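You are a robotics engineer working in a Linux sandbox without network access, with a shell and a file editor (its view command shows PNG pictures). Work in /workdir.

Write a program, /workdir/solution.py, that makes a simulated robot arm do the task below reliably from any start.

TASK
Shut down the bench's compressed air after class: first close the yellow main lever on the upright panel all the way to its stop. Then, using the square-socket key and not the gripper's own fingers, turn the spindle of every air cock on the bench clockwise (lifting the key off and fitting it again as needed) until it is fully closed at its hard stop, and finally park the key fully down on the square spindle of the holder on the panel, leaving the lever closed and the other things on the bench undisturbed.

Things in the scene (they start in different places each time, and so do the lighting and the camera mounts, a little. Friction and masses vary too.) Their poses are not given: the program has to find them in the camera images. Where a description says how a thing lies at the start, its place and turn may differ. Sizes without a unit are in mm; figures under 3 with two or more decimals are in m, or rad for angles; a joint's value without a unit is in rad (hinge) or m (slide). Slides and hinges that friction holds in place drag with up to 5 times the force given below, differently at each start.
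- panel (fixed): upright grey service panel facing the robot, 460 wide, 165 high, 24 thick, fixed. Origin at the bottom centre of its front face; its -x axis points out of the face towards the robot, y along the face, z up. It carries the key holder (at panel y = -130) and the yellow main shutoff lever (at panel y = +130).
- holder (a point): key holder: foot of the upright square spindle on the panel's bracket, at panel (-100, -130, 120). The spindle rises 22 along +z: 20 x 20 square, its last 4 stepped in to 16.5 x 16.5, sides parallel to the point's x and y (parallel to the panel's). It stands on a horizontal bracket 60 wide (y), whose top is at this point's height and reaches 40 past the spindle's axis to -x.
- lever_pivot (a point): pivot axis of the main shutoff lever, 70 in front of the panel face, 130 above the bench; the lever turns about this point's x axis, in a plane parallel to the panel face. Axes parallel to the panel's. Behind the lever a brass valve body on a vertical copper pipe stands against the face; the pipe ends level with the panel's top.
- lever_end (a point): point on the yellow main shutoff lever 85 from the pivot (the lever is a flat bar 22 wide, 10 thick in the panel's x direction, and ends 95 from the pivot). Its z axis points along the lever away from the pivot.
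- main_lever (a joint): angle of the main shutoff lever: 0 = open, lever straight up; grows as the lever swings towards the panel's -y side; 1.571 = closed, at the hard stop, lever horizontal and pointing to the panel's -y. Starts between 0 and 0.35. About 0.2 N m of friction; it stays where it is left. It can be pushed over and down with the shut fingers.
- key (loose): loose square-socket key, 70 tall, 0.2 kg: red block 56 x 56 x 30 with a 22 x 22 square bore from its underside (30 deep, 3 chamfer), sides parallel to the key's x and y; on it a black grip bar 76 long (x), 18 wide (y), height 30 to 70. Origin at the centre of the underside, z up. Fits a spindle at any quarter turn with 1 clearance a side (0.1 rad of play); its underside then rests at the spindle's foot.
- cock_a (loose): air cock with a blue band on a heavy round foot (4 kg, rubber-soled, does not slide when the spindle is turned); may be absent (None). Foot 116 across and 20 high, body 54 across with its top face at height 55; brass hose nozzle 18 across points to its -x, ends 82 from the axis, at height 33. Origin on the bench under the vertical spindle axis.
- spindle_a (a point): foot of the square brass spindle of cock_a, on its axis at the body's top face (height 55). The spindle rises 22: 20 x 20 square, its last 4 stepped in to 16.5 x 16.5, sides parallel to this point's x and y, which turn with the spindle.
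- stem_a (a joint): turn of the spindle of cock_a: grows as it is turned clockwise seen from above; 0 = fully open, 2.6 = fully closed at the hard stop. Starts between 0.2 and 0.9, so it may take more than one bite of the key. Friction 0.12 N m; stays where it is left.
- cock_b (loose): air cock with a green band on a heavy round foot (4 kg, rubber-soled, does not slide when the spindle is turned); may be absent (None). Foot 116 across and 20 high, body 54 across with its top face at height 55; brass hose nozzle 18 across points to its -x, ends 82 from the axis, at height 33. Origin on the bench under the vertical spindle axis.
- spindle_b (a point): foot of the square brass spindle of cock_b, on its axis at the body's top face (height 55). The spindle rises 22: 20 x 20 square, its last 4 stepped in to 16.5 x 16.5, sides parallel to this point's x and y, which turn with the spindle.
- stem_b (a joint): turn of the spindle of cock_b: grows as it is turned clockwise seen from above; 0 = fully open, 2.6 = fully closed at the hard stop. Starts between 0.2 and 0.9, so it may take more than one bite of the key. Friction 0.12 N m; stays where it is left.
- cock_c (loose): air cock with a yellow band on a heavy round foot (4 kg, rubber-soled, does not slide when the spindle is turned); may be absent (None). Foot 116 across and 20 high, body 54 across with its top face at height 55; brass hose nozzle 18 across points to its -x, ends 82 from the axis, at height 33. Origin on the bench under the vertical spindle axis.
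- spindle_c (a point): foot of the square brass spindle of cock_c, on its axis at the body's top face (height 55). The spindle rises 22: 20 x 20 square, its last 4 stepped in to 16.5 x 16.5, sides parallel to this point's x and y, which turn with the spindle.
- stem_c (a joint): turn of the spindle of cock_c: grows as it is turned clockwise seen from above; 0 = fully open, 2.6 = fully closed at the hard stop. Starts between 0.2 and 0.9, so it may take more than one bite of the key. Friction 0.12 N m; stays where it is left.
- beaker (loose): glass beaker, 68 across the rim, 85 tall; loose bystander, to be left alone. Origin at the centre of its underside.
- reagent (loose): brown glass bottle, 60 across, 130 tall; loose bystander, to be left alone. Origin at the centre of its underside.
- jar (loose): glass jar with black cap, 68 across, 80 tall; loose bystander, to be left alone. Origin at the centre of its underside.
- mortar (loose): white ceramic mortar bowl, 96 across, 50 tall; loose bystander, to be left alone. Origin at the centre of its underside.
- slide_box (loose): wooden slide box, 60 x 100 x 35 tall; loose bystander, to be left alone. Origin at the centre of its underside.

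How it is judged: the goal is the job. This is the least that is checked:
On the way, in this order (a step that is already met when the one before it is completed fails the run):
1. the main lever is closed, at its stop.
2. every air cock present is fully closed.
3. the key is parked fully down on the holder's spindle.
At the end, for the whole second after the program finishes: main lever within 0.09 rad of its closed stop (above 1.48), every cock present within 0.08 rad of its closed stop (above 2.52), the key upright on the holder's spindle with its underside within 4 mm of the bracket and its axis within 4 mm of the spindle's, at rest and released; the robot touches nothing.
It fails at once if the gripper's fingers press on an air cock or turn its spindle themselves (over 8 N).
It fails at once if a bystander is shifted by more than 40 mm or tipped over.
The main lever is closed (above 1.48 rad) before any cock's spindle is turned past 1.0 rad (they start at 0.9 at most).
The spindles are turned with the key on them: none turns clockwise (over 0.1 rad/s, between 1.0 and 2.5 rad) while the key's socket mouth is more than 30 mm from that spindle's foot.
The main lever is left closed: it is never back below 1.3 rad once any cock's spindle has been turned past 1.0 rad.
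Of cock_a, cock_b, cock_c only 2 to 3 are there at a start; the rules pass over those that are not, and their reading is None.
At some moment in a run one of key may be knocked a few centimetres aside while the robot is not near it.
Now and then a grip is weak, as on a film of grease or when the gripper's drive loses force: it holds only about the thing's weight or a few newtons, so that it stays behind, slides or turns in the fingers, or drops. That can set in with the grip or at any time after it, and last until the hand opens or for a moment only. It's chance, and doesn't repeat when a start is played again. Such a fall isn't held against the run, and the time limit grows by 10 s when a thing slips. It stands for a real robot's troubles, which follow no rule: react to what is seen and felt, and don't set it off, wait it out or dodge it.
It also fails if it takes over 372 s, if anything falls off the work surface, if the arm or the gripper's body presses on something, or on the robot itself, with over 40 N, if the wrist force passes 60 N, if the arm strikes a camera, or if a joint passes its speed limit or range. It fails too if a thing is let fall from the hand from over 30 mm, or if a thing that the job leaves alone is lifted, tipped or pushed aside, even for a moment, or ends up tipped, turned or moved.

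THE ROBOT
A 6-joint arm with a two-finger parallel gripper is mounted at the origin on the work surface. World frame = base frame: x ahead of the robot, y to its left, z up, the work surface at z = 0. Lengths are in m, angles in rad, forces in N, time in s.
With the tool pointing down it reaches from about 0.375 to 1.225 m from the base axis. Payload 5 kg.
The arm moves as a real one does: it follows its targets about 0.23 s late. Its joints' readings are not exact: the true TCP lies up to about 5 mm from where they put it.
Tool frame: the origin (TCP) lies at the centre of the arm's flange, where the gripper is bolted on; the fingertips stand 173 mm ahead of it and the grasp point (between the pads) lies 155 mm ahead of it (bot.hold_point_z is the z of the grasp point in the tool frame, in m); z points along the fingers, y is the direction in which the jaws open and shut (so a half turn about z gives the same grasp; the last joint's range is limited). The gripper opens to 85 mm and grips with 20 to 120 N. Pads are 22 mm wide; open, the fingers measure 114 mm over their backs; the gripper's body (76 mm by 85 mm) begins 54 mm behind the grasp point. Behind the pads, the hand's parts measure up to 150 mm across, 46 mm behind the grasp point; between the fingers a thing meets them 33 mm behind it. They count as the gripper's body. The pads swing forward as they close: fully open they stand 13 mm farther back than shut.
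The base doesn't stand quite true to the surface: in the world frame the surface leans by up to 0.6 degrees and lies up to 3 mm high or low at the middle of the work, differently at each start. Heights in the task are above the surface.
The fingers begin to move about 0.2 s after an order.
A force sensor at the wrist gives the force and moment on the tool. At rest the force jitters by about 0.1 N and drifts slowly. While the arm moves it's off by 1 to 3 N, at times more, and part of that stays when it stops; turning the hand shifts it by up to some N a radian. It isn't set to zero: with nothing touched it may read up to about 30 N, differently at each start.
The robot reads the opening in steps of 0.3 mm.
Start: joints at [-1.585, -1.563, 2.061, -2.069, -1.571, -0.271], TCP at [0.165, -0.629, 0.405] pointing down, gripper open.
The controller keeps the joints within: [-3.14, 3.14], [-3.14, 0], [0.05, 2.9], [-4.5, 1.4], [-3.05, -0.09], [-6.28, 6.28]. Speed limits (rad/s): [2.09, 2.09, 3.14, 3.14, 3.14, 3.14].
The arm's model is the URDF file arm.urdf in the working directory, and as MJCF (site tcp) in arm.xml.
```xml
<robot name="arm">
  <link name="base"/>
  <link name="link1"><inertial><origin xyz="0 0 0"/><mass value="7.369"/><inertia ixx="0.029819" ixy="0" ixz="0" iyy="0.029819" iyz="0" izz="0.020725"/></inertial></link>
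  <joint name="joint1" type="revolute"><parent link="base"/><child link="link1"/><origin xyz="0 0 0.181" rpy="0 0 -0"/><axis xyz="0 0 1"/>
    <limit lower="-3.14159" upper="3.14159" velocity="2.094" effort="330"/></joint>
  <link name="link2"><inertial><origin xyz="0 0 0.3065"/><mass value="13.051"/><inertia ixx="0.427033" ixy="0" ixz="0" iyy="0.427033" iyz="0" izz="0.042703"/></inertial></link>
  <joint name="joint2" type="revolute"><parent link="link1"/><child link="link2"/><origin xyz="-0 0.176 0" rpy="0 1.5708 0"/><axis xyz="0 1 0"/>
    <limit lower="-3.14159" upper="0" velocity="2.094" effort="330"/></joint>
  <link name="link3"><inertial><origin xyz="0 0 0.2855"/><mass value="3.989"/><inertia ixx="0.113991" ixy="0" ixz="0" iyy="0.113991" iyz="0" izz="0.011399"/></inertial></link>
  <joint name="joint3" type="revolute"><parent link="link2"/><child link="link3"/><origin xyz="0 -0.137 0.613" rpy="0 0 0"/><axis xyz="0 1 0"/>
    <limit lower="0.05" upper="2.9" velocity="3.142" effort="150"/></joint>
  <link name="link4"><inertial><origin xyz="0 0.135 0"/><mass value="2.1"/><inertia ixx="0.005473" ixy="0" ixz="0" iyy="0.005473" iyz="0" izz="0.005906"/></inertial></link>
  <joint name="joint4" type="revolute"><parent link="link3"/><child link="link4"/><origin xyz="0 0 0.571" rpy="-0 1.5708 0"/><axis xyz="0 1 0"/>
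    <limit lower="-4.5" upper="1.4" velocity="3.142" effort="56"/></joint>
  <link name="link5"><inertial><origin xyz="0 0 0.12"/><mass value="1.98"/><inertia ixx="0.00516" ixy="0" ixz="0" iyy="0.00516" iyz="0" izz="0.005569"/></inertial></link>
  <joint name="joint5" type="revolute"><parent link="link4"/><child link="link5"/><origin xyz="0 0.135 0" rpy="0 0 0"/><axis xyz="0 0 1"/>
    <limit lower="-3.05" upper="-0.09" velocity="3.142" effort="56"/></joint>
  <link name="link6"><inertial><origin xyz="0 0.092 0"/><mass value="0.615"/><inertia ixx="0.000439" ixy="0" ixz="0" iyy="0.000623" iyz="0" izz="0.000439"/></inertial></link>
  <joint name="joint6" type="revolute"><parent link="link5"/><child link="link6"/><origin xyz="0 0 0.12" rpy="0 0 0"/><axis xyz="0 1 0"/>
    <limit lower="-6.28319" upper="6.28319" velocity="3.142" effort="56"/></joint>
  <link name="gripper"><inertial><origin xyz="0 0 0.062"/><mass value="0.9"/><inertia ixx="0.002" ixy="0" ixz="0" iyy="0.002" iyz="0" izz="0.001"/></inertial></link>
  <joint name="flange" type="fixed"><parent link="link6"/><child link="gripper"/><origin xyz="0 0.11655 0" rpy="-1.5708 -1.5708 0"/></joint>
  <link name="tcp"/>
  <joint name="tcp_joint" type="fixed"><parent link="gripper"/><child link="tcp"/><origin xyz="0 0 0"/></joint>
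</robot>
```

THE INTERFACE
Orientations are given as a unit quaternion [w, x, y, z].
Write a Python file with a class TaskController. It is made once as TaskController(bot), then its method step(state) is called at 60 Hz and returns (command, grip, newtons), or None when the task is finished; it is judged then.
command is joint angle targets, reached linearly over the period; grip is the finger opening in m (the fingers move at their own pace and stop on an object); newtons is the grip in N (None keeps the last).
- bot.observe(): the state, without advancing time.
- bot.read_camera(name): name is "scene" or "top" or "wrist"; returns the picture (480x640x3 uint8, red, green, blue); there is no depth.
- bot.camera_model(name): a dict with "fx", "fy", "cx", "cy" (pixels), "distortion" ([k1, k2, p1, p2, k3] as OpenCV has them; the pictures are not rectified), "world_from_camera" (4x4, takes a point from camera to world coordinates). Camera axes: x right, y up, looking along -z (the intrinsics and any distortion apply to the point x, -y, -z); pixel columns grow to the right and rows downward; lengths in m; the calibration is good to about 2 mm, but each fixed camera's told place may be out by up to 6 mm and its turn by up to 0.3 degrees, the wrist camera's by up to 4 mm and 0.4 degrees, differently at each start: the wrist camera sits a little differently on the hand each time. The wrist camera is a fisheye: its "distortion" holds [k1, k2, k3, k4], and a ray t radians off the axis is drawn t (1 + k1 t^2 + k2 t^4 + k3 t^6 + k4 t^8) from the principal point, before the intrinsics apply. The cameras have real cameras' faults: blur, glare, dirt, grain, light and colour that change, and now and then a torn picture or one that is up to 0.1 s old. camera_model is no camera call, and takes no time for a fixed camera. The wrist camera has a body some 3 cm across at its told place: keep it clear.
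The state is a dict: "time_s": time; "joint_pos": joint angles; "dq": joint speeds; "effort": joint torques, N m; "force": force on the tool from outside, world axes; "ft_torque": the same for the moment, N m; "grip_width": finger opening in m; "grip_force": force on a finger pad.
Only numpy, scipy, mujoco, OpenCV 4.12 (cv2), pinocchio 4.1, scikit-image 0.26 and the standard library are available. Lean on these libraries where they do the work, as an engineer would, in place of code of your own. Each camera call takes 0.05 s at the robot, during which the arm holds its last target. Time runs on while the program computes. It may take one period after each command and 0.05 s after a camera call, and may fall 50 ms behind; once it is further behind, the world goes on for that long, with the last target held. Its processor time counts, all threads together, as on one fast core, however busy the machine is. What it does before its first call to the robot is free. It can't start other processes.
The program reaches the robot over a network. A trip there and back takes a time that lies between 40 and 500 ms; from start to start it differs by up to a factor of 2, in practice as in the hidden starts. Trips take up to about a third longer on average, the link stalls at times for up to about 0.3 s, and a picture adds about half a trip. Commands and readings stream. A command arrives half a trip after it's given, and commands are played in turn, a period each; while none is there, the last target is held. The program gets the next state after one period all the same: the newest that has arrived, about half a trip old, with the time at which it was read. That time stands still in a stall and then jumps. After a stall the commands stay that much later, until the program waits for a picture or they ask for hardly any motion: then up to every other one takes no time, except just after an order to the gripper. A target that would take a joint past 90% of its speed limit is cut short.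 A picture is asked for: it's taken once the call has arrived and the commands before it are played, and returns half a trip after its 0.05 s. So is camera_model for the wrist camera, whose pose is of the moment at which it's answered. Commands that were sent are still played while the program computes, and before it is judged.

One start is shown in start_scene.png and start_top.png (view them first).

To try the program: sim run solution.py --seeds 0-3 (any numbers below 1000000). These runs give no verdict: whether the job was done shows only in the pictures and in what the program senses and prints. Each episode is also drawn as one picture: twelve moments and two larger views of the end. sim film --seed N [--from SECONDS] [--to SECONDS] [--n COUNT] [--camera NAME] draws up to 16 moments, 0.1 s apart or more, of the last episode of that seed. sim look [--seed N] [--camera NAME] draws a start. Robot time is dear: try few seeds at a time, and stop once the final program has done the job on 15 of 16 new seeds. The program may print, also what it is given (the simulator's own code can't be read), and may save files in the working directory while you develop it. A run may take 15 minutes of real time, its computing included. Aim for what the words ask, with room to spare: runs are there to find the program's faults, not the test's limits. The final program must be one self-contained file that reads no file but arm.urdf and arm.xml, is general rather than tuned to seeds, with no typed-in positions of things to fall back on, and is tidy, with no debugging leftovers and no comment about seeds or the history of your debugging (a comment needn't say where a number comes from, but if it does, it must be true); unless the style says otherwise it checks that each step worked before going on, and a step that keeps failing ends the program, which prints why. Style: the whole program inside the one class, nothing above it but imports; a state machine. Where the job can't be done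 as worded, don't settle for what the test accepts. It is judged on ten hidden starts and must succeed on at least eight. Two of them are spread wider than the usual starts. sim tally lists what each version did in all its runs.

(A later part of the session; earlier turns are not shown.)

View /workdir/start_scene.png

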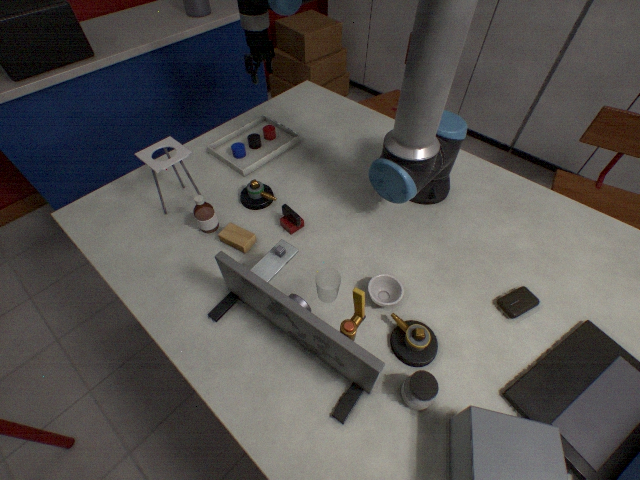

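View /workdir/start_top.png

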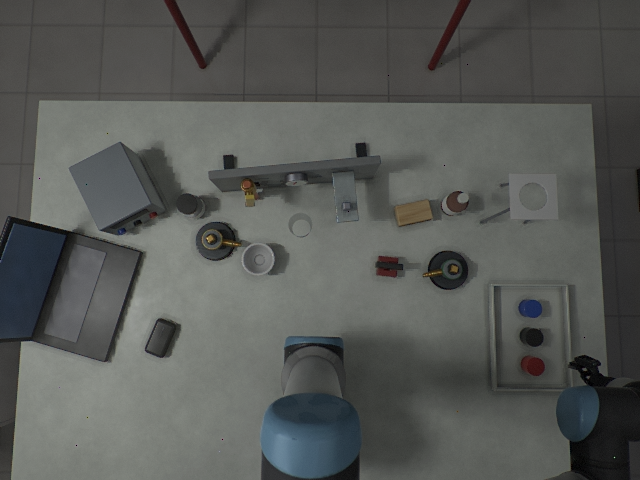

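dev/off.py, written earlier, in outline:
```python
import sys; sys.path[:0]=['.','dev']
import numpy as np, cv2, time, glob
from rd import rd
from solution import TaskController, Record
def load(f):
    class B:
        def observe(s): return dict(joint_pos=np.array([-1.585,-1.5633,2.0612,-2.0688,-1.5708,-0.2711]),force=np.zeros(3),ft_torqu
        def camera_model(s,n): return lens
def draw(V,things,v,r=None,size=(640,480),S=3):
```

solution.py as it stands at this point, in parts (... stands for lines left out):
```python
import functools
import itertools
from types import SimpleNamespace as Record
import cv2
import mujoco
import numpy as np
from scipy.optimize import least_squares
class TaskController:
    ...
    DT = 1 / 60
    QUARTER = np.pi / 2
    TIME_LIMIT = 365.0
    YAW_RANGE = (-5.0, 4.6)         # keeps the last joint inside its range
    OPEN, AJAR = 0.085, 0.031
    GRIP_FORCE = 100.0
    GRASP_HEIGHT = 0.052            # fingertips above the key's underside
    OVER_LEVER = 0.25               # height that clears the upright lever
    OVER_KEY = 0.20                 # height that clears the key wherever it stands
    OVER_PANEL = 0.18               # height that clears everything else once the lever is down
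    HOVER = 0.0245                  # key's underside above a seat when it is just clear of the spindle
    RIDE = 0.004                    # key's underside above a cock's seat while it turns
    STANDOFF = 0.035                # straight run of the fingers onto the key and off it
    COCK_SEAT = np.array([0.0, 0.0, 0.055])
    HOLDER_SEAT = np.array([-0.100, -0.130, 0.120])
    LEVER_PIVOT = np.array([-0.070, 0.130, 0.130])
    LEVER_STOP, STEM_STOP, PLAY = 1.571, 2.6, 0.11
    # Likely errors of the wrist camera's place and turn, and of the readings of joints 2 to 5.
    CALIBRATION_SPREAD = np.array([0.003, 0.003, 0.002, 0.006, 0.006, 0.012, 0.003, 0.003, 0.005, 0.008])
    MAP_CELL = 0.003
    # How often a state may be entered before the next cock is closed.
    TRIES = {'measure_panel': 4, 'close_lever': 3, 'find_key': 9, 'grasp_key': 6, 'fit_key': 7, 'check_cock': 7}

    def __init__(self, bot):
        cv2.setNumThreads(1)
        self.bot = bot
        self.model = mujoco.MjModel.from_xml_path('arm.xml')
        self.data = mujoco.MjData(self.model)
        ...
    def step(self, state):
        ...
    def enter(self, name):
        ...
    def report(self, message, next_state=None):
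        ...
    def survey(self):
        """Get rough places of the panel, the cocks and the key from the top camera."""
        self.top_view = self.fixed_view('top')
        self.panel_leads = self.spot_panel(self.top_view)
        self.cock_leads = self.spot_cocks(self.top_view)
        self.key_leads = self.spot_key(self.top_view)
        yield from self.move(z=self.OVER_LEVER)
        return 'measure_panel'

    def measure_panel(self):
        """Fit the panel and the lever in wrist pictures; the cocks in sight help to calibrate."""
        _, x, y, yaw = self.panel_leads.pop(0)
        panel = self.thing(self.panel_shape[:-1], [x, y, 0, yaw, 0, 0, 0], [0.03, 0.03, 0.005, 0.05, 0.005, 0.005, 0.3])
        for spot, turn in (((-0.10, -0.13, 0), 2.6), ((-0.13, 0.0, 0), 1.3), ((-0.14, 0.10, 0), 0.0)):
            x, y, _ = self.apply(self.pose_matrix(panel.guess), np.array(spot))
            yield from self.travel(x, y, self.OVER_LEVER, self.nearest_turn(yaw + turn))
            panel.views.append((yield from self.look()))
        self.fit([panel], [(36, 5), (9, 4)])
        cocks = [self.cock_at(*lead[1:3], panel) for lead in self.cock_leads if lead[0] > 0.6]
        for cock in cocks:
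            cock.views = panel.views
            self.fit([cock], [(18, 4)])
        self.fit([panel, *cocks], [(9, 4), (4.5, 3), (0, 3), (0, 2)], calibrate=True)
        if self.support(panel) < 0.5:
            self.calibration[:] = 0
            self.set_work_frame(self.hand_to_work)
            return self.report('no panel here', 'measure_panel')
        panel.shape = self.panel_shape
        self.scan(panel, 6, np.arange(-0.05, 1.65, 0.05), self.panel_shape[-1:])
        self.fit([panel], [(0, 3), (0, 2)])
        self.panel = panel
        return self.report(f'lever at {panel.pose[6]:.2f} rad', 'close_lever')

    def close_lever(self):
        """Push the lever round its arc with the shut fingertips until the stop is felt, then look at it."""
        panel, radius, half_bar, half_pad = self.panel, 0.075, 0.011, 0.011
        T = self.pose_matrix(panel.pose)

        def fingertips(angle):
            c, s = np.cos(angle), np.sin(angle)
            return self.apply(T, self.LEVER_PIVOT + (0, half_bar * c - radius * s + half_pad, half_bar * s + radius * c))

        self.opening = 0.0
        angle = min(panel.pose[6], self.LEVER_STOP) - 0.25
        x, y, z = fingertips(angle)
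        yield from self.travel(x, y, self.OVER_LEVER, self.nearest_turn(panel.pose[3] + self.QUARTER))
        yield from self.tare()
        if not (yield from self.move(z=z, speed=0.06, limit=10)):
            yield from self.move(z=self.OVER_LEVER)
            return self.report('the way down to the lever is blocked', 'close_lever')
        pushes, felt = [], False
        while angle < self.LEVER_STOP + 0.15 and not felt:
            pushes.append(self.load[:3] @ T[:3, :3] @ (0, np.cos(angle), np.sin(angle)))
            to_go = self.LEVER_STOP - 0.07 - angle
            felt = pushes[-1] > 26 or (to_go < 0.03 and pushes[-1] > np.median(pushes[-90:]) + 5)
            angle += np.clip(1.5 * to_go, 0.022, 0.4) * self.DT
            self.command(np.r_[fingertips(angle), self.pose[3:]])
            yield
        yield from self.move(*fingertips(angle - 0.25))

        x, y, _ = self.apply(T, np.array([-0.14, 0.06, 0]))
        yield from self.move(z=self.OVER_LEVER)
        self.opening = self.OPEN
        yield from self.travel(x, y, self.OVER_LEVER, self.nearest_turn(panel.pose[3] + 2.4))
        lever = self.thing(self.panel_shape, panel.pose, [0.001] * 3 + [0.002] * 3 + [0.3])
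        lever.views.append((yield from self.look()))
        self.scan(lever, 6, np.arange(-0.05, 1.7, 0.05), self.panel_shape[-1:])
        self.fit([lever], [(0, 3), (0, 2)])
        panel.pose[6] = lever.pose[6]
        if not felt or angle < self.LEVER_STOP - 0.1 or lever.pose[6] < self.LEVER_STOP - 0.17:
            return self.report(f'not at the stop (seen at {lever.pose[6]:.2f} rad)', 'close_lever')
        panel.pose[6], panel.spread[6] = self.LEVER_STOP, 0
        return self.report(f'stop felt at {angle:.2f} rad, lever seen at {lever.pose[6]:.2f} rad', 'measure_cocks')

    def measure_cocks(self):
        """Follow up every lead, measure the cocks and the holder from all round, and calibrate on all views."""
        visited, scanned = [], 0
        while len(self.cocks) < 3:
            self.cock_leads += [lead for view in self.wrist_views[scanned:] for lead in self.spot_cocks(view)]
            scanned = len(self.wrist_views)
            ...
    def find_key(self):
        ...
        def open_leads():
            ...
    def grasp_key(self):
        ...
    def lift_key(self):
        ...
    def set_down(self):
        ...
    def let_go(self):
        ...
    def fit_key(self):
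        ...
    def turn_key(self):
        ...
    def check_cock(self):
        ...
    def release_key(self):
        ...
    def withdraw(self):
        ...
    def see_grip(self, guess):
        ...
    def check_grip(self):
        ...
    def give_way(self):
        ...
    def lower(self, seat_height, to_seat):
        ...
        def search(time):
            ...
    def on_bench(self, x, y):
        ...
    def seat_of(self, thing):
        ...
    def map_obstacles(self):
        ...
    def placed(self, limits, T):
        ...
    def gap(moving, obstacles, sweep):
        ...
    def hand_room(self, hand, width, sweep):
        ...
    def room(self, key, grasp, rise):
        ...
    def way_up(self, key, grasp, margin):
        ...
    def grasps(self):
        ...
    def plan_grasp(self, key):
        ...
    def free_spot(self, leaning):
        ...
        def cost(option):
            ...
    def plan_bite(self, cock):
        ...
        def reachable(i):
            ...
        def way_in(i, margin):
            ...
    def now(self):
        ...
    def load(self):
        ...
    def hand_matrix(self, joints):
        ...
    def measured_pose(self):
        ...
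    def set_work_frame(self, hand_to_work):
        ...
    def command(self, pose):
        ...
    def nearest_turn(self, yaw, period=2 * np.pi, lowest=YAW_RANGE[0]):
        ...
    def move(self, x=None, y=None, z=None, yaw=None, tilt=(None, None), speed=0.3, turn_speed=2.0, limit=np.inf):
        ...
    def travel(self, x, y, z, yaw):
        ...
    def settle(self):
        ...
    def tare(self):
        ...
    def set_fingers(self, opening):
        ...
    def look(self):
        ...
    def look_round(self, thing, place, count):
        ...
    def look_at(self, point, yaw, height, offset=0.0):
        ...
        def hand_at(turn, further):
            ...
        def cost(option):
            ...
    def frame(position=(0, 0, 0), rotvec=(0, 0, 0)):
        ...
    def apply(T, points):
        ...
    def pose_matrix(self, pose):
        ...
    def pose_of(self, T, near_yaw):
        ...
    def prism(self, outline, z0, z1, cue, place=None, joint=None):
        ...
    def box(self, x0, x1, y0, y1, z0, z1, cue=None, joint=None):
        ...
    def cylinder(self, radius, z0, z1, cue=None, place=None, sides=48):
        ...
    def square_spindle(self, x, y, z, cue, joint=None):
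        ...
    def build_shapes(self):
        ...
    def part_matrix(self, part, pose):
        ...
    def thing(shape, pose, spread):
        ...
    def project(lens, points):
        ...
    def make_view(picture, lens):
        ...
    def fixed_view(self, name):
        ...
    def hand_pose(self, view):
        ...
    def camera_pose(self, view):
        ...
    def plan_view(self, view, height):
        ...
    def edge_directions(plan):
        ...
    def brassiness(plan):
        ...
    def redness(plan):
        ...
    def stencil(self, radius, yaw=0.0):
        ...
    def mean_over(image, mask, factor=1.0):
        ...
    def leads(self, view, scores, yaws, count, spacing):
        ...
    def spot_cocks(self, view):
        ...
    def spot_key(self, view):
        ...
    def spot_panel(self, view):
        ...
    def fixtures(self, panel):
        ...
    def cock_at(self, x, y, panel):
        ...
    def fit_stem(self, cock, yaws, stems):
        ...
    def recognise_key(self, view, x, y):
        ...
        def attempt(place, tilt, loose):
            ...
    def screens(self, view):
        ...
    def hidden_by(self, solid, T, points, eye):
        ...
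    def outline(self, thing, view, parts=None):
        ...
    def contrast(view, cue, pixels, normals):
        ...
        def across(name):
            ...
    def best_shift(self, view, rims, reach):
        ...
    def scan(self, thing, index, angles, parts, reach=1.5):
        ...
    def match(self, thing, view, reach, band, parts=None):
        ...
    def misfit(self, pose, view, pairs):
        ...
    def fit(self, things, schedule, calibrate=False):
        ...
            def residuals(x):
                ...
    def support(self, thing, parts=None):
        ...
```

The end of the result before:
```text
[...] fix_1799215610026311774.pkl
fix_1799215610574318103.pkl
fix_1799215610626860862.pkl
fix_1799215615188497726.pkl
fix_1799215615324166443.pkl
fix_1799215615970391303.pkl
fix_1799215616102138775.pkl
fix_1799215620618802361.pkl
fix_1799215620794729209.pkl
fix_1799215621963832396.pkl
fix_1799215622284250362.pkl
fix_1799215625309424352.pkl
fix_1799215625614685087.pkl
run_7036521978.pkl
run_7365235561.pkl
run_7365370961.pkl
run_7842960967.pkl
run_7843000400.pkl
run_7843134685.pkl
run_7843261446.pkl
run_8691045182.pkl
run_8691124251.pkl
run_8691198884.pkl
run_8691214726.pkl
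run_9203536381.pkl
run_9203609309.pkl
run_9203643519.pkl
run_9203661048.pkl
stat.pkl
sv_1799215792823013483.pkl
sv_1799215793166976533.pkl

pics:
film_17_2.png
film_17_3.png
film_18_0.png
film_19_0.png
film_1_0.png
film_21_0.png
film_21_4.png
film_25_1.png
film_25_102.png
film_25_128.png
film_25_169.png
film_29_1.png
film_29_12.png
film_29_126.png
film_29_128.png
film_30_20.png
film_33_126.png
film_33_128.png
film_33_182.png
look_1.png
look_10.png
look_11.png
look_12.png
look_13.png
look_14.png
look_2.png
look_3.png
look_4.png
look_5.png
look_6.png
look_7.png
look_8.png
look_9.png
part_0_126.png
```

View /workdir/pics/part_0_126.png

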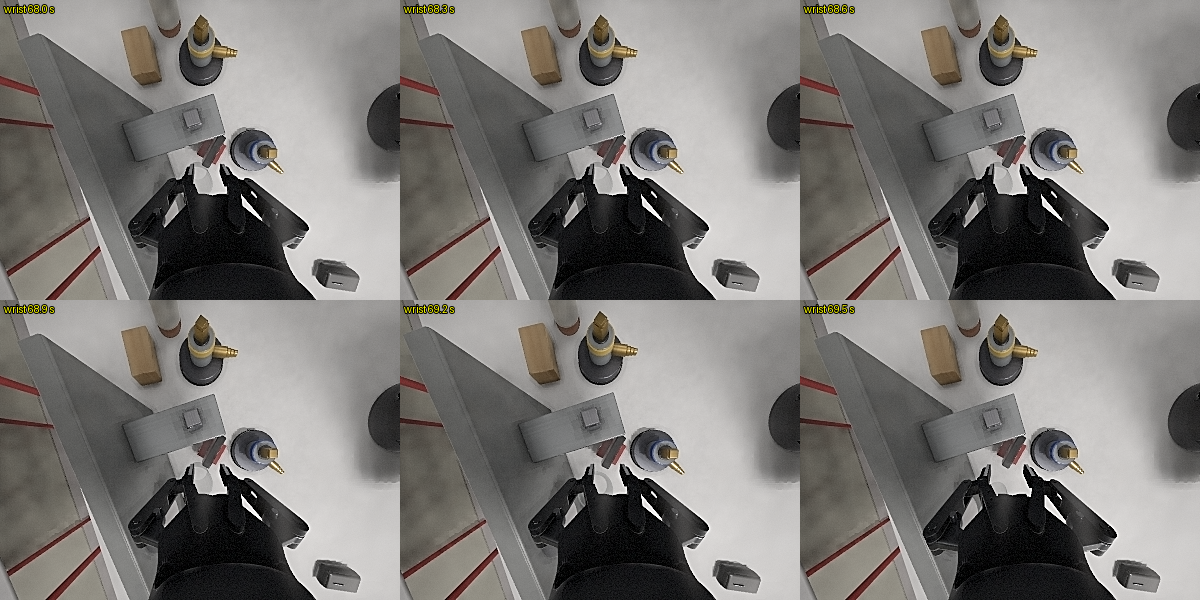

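```bash
cd /workdir && python -c "
import cv2
im=cv2.imread('looks/126.png'); print(im.shape)
cv2.imwrite('m1.png',cv2.resize(im,None,fx=2,fy=2,interpolation=cv2.INTER_CUBIC))"; cat dev/t7.py; cat dev/rd.py; sim tally
```

View /workdir/m1.png

```text
(480, 640, 3)
from off import *
import pickle
V=load('data/run_7843000400.pkl'); V.report=lambda *a:None; rng=np.random.default_rng(0); V.pose=np.zeros(6)
V.panel=V.thing(V.panel_shape,[0]*7,[0]*7); V.holder=V.thing(V.panel_shape,[0]*7,[0]*7); V.grasp=Record(key=V.frame((0,0,-.052)),width=.018,plain=True)
bad=0
for s,P,k,cs,sc,kk,call in pickle.load(open('data/stat.pkl','rb')):
    V.cocks=[Record(pose=np.array([*c,0,rng.uniform(0,6),0,0,rng.uniform(.2,.9)])) for c in cs]; V.map_obstacles(); t=time.time()
    ok=[V.plan_bite(c) is not None for c in V.cocks]
    if not all(ok): print(s,'blocked',round(time.time()-t,1)); bad+=1
    t=time.time(); g=V.plan_grasp(Record(pose=np.array([*k,0,kk[0][2]-P[2],0,0,0])))
    if not g or not g.plain: print(s,'key',k,g and (V.pose_of(np.linalg.inv(g.key),0),g.width,V.way_up(V.frame((0,0,g.lift))@g.hand@g.key,g,.002)),round(time.time()-t,1))
print(bad); V.cocks=[]; V.map_obstacles()
for tilt in ((1.57,0),(2.0,0),(0,1.57),(0,1.25),(0,-1.25),(-2,0),(.3,.2)):
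    p=np.array([-.3,0,0,.4,*tilt,0]); p[2]=-V.apply(V.pose_matrix(p),V.key_corners)[:,2].min(); g=V.plan_grasp(Record(pose=p)); print(tilt,p[2],g and (V.pose_of(g.hand,0),g.width,np.arctan2(-g.key[0,2],g.key[2,2])))
for k in [(-.13,-.11),(-.1,-.13),(-.12,-.1),(-.09,-.09),(-.07,.07)]:
    print(k,[V.plan_grasp(Record(pose=np.array([*k,0,a,0,0,0]))) is not None for a in np.arange(0,3.1,.4)])
import pickle,numpy as np
def rd(f):
    d=dict(log=[],pic=[],geo=[]); h=open(f,'rb')
    while True:
        try: a=pickle.load(h)
        except Exception: return d
        d[a[0]].append(a[1:])
version 1, dev/p0.py: 1 runs, on seeds 0; peak wrist force 0 N, highest fall 0 mm, largest shift of a thing to be left alone 0 mm
version 2, dev/p1.py: 14 runs, on seeds 0-13; peak wrist force 0 N, highest fall 0 mm, largest shift of a thing to be left alone 0 mm
version 3, dev/p2.py: 2 runs, on seeds 2-3; peak wrist force 1 N, highest fall 0 mm, largest shift of a thing to be left alone 0 mm
version 4, dev/run.py: 1 runs, on seeds 0; peak wrist force 60 N, highest fall 0 mm, largest shift of a thing to be left alone 0 mm
version 5, dev/run.py: 1 runs, on seeds 0; peak wrist force 28 N, highest fall 0 mm, largest shift of a thing to be left alone 0 mm
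version 6, dev/run.py: 6 runs, on seeds 0-1,4,102,128,169; peak wrist force 32 N, highest fall 0 mm, largest shift of a thing to be left alone 0 mm
version 7, dev/run.py: 7 runs, on seeds 1,12,126,128,182; peak wrist force 55 N, highest fall 1 mm, largest shift of a thing to be left alone 61 mm
version 8, dev/sc.py: 1 runs, on seeds 20; peak wrist force 37 N, highest fall 5 mm, largest shift of a thing to be left alone 0 mm
The program as it stands hasn't run.
```

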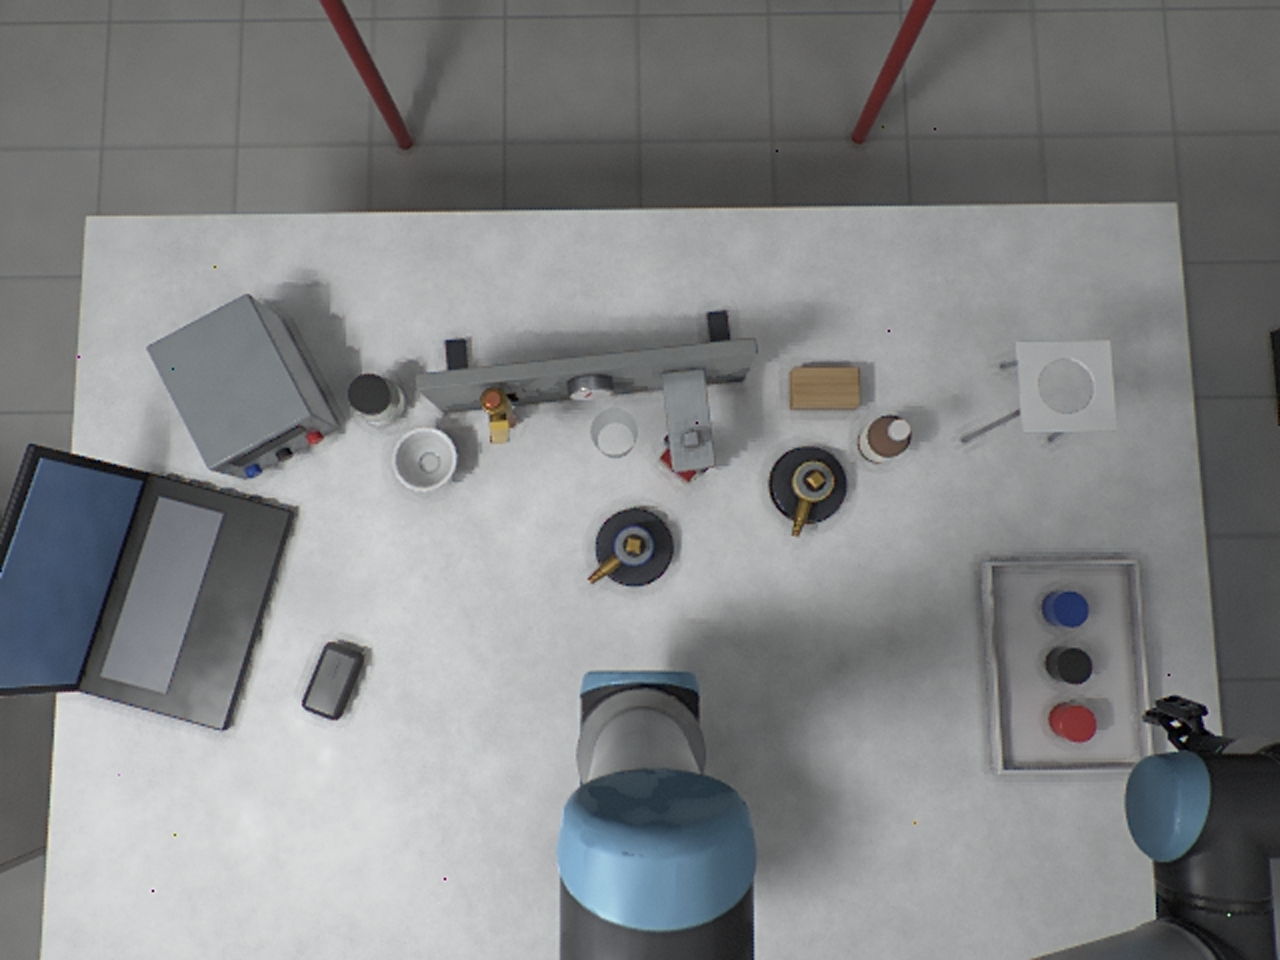

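```bash
cd /workdir && (cd dev && true); PYTHONPATH=dev python dev/t7.py 2>&1 | head -40; cat > dev/b0.py <<'E'
from off import *
for f in sorted(glob.glob('data/run_*.pkl')):
    d=rd(f); print(f,len(d['pic']),d['log'][-1][1][0] if d['log'] else 0, d['geo'][-1][0]['panel'][:4] if d['geo'] else None)
V=load('data/run_9203536381.pkl')
sheet('m1.png',[draw(V,[],v) for v in V.views[1:14:2]][:6])
E
python dev/b0.py
```

View /workdir/m1.png

```text
Traceback (most recent call last):
  File "/workdir/dev/t7.py", line 1, in <module>
    from off import *
  File "/workdir/dev/off.py", line 2, in <module>
    import numpy as np, cv2, time, glob
ModuleNotFoundError: No module named 'cv2'
data/run_7036521978.pkl 11 47.8667 [ 0.6916 -0.1185  0.0066  0.0623]
data/run_7365235561.pkl 22 144.1417 [ 0.6919 -0.1208  0.0017  0.0343]
data/run_7365370961.pkl 22 139.7833 [0.6591 0.0204 0.0006 0.0366]
data/run_7842960967.pkl 22 105.0583 [ 0.6926  0.0418 -0.0039  0.024 ]
data/run_7843000400.pkl 27 159.875 [ 0.7253 -0.0038 -0.0019  0.0751]
data/run_7843134685.pkl 32 214.2 [ 0.6128 -0.058  -0.0006  0.1142]
data/run_7843261446.pkl 32 216.95 [ 0.6436  0.0585 -0.0019 -0.0022]
data/run_8691045182.pkl 17 66.3667 [ 0.658   0.0602 -0.001   0.0955]
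data/run_8691124251.pkl 45 280.1583 [ 0.6128 -0.0578 -0.0008  0.115 ]
data/run_8691198884.pkl 30 182.6083 [ 0.643   0.0598 -0.0017 -0.0009]
data/run_8691214726.pkl 48 324.325 [0.6727 0.0855 0.0043 0.0993]
data/run_9203536381.pkl 48 207.6417 [0.7125 0.0064 0.0028 0.0018]
data/run_9203609309.pkl 31 202.9833 [ 0.658   0.0601 -0.0009  0.0955]
data/run_9203643519.pkl 29 178.4667 [ 0.6128 -0.0577 -0.0008  0.1151]
data/run_9203661048.pkl 45 365.0083 [0.6638 0.0129 0.0029 0.0081]
```

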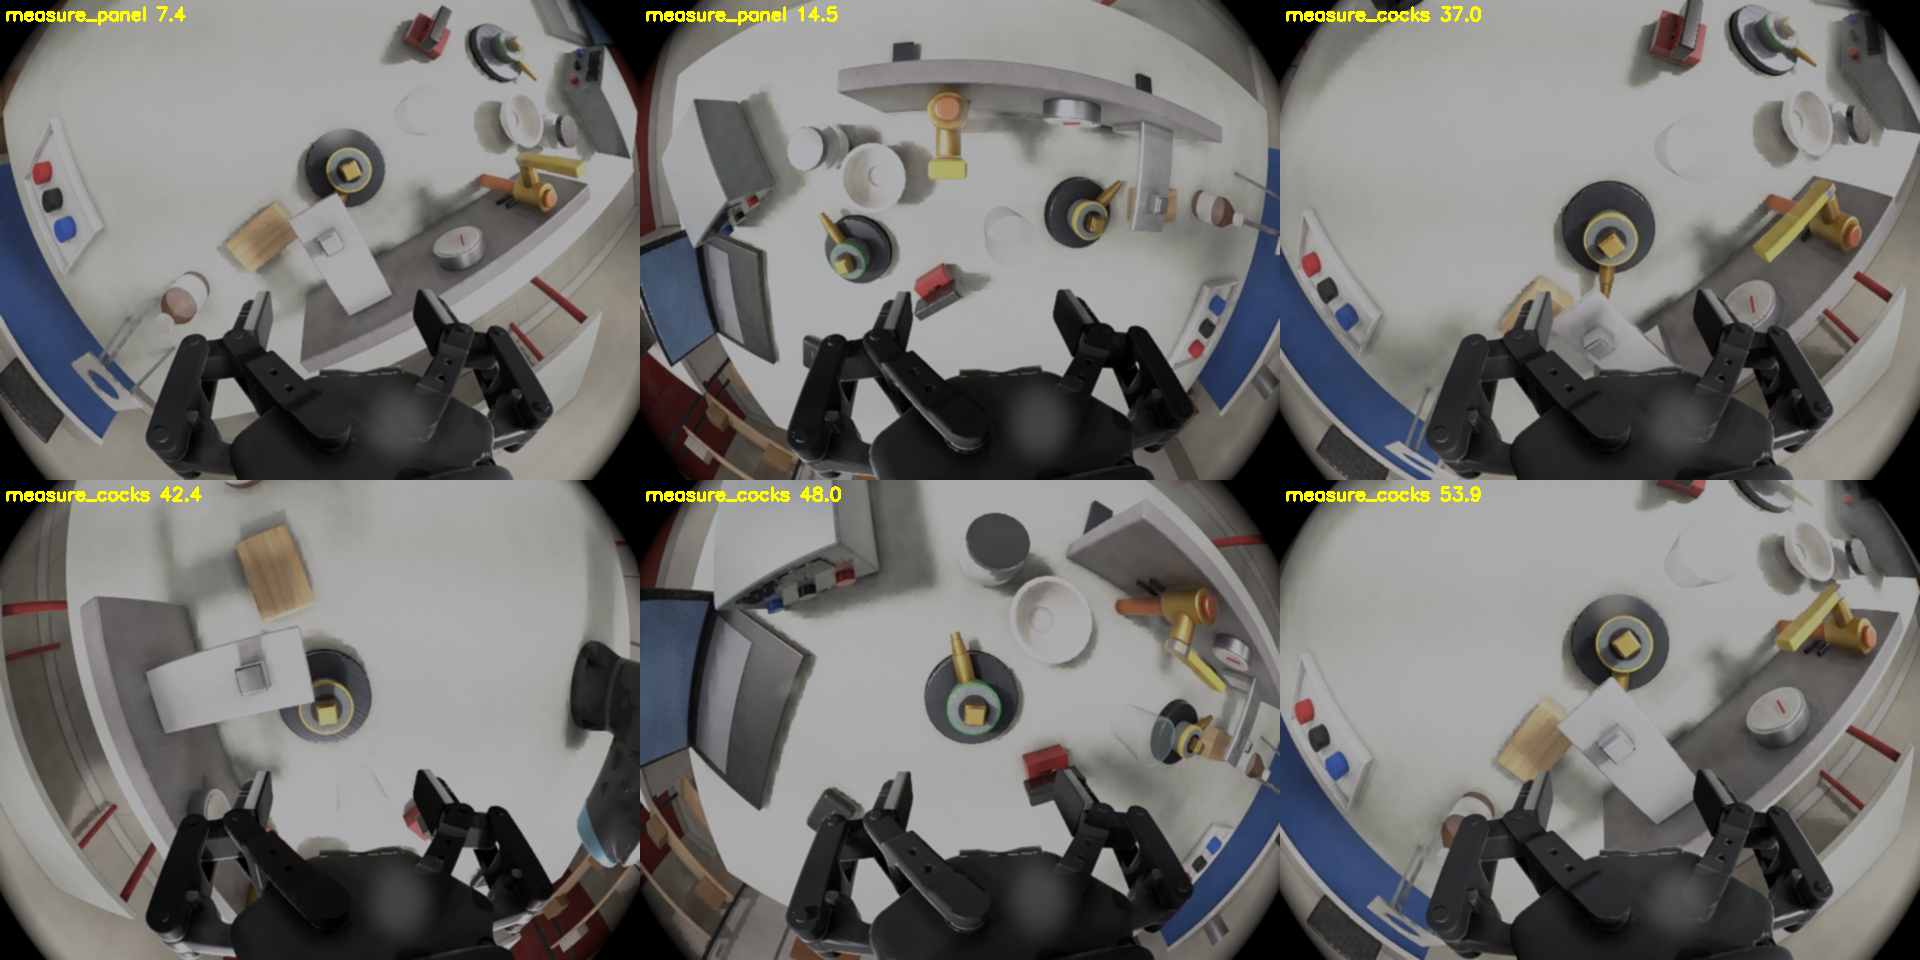

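```bash
cd /workdir && echo $PYTHONPATH; python dev/t7.py 2>&1 | head -40; cat > dev/b1.py <<'E'
from off import *
def rim_map(V,views,z,eps):
    tot=0;W=0
    for v in views:
        g=V.plan_view(v,z).mean(2); e=cv2.Sobel(g,-1,0,1,scale=1/8)+1j*cv2.Sobel(g,-1,1,0,scale=1/8)
        if v.lens is V.wrist_lens:
            x,y,_=V.camera_pose(v)[:3,3]; w=np.exp(-(np.hypot(V.map_x-x,V.map_y-y)/0.2)**2)
        else: w=1
        tot=tot+w*e*e/(abs(e)**2+eps**2); W=W+w
    return tot/(W+.5)
def ring(V,m,R):
    x,y=V.stencil(R+.01); r=np.hypot(x,y)+1e-9; rim=np.exp(-((r-R)/.002)**2); d=((x+1j*y)/r)**2
    return V.mean_over(m.real,rim,d.real)+V.mean_over(m.imag,rim,d.imag)
ims=[]
for f in ['9203536381','9203609309','9203643519','7365235561','7365370961','7842960967','7843000400','7843261446','8691214726','9203661048']:
    V=load(f'data/run_{f}.pkl'); views=[v for v in V.views if v.state in('survey','measure_panel','close_lever','measure_cocks')]
    im=(np.exp(V.plan_view(views[0],0.06))*170).clip(0,255).astype('uint8')[...,::-1].copy(); im=cv2.resize(im,None,fx=2,fy=2)
    t=time.time()
    for z,R,c in((.083,.033,(0,0,255)),(.05,.047,(255,0,0)),(.13,.0125,(0,255,0))):
        s=ring(V,rim_map(V,views,z,.004),R); L=V.leads(views[0],[s],[0],5,.06)
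        print(f,z,[round(l[0],2) for l in L])
        for l in L:
            p=(int((l[2]+.6)/.0015),int((l[1]-.2)/.0015)); cv2.circle(im,p,int(R/.0015),c,1); cv2.putText(im,f'{l[0]:.2f}',p,0,.5,c,1)
    print(time.time()-t); ims.append(im[100:])
sheet('m1.png',ims,2)
E
python dev/b1.py
```

View /workdir/m1.png

```text
104 blocked 0.2
109 key [-0.0753 -0.0097] None 0.1
113 blocked 0.1
118 key [-0.087  -0.0994] None 0.1
133 blocked 0.7
134 blocked 0.1
136 key [-0.0604 -0.1982] (array([-0.0225,  0.    ,  0.0481,  0.    ,  0.    , -0.5236]), 0.018, array([-0.   , -0.005])) 0.0
145 blocked 0.1
147 key [-0.1185  0.089 ] (array([-0.027,  0.   ,  0.049,  0.   ,  0.   ,  0.   ]), 0.018, array([0., 0.])) 0.0
149 blocked 0.9
158 key [-0.045  0.246] (array([-0.014,  0.   ,  0.049,  0.   ,  0.   ,  0.   ]), 0.018, array([0., 0.])) 0.0
160 key [0.0055 0.0909] None 0.1
168 blocked 1.0
183 key [-0.1772 -0.1486] (array([-0.0247,  0.    ,  0.0483,  0.    ,  0.    , -0.2618]), 0.018, array([-0.005,  0.   ])) 0.0
185 key [-0.1752 -0.0646] (array([-0.    ,  0.    ,  0.037 ,  1.5708,  0.    ,  0.    ]), 0.076, array([0., 0.])) 0.0
7
(1.57, 0) 0.02799999112209137 (array([-0.2821, -0.0424,  0.019 , -1.1708, -0.    , -0.0008]), 0.076, np.float64(-1.5707963267948966))
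(2.0, 0) 0.03794473304753336 (array([-0.2852, -0.0351,  0.0106, -1.1708, -0.    ,  0.4292]), 0.076, np.float64(-1.5707963267948966))
(0, 1.57) 0.03797609815008771 (array([-0.2524,  0.0201,  0.043 ,  0.4   , -0.    , -0.0008]), 0.018, np.float64(-1.5707963267948966))
(0, 1.25) 0.02660174466365421 (array([-0.2575,  0.018 ,  0.0475,  0.4   ,  0.    , -0.059 ]), 0.018, np.float64(-1.3089969389957472))
(0, -1.25) 0.02660174466365421 (array([-0.3425, -0.018 ,  0.0475, -2.7416, -0.    , -0.059 ]), 0.018, np.float64(-1.3089969389957472))
(-2, 0) 0.03794473304753336 (array([-0.3148,  0.0351,  0.0106,  1.9708, -0.    ,  0.4292]), 0.076, np.float64(-1.5707963267948966))
(0.3, 0.2) 0.013698632241561448 (array([-0.2847, -0.0101,  0.0624,  0.4   ,  0.3   ,  0.2   ]), 0.018, np.float64(-0.0))
(-0.13, -0.11) [True, True, True, True, True, True, True, True]
(-0.1, -0.13) [False, False, False, True, True, True, False, False]
(-0.12, -0.1) [True, True, True, True, True, True, True, True]
(-0.09, -0.09) [False, False, False, True, True, True, True, True]
(-0.07, 0.07) [True, True, True, False, True, False, True, True]
9203536381 0.083 [np.float64(0.46), np.float64(0.45), np.float64(0.45), np.float64(0.44), np.float64(0.38)]
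9203536381 0.05 [np.float64(0.69), np.float64(0.49), np.float64(0.41), np.float64(0.39), np.float64(0.37)]
9203536381 0.13 [np.float64(0.42), np.float64(0.4), np.float64(0.39), np.float64(0.38), np.float64(0.34)]
0.5440690517425537
9203609309 0.083 [np.float64(0.57), np.float64(0.46), np.float64(0.45), np.float64(0.42), np.float64(0.38)]
9203609309 0.05 [np.float64(0.63), np.float64(0.55), np.float64(0.48), np.float64(0.32), np.float64(0.32)]
9203609309 0.13 [np.float64(0.43), np.float64(0.41), np.float64(0.38), np.float64(0.36), np.float64(0.35)]
0.4906628131866455
9203643519 0.083 [np.float64(0.53), np.float64(0.52), np.float64(0.47), np.float64(0.45), np.float64(0.41)]
9203643519 0.05 [np.float64(0.64), np.float64(0.49), np.float64(0.43), np.float64(0.4), np.float64(0.37)]
9203643519 0.13 [np.float64(0.44), np.float64(0.42), np.float64(0.42), np.float64(0.4), np.float64(0.39)]
0.6245617866516113
7365235561 0.083 [np.float64(0.52), np.float64(0.52), np.float64(0.49), np.float64(0.41), np.float64(0.36)]
7365235561 0.05 [np.float64(0.56), np.float64(0.52), np.float64(0.48), np.float64(0.37), np.float64(0.37)]
7365235561 0.13 [np.float64(0.53), np.float64(0.49), np.float64(0.39), np.float64(0.38), np.float64(0.38)]
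0.6332099437713623
7365370961 0.083 [np.float64(0.46), np.float64(0.46), np.float64(0.44), np.float64(0.42), np.float64(0.38)]
7365370961 0.05 [np.float64(0.55), np.float64(0.54), np.float64(0.53), np.float64(0.4), np.float64(0.4)]
7365370961 0.13 [np.float64(0.45), np.float64(0.41), np.float64(0.41), np.float64(0.37), np.float64(0.36)]
0.4970383644104004
7842960967 0.083 [np.float64(0.61), np.float64(0.41), np.float64(0.4), np.float64(0.4), np.float64(0.39)]
7842960967 0.05 [np.float64(0.49), np.float64(0.48), np.float64(0.43), np.float64(0.42), np.float64(0.36)]
7842960967 0.13 [np.float64(0.36), np.float64(0.35), np.float64(0.34), np.float64(0.33), np.float64(0.33)]
0.7299990653991699
7843000400 0.083 [np.float64(0.5), np.float64(0.43), np.float64(0.42), np.float64(0.39), np.float64(0.39)]
7843000400 0.05 [np.float64(0.67), np.float64(0.45), np.float64(0.44), np.float64(0.36), np.float64(0.33)]
7843000400 0.13 [np.float64(0.47), np.float64(0.44), np.float64(0.42), np.float64(0.41), np.float64(0.39)]
0.5949561595916748
7843261446 0.083 [np.float64(0.51), np.float64(0.5), np.float64(0.44), np.float64(0.39), np.float64(0.32)]
7843261446 0.05 [np.float64(0.63), np.float64(0.53), np.float64(0.5), np.float64(0.34), np.float64(0.33)]
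7843261446 0.13 [np.float64(0.46), np.float64(0.38), np.float64(0.38), np.float64(0.37), np.float64(0.36)]
0.5732250213623047
8691214726 0.083 [np.float64(0.5), np.float64(0.48), np.float64(0.48), np.float64(0.47), np.float64(0.46)]
8691214726 0.05 [np.float64(0.67), np.float64(0.57), np.float64(0.49), np.float64(0.44), np.float64(0.37)]
8691214726 0.13 [np.float64(0.41), np.float64(0.38), np.float64(0.36), np.float64(0.35), np.float64(0.32)]
0.5143568515777588
9203661048 0.083 [np.float64(0.63), np.float64(0.46), np.float64(0.43), np.float64(0.41), np.float64(0.39)]
9203661048 0.05 [np.float64(0.63), np.float64(0.53), np.float64(0.45), np.float64(0.4), np.float64(0.36)]
9203661048 0.13 [np.float64(0.44), np.float64(0.42), np.float64(0.39), np.float64(0.37), np.float64(0.36)]
0.40704965591430664
```

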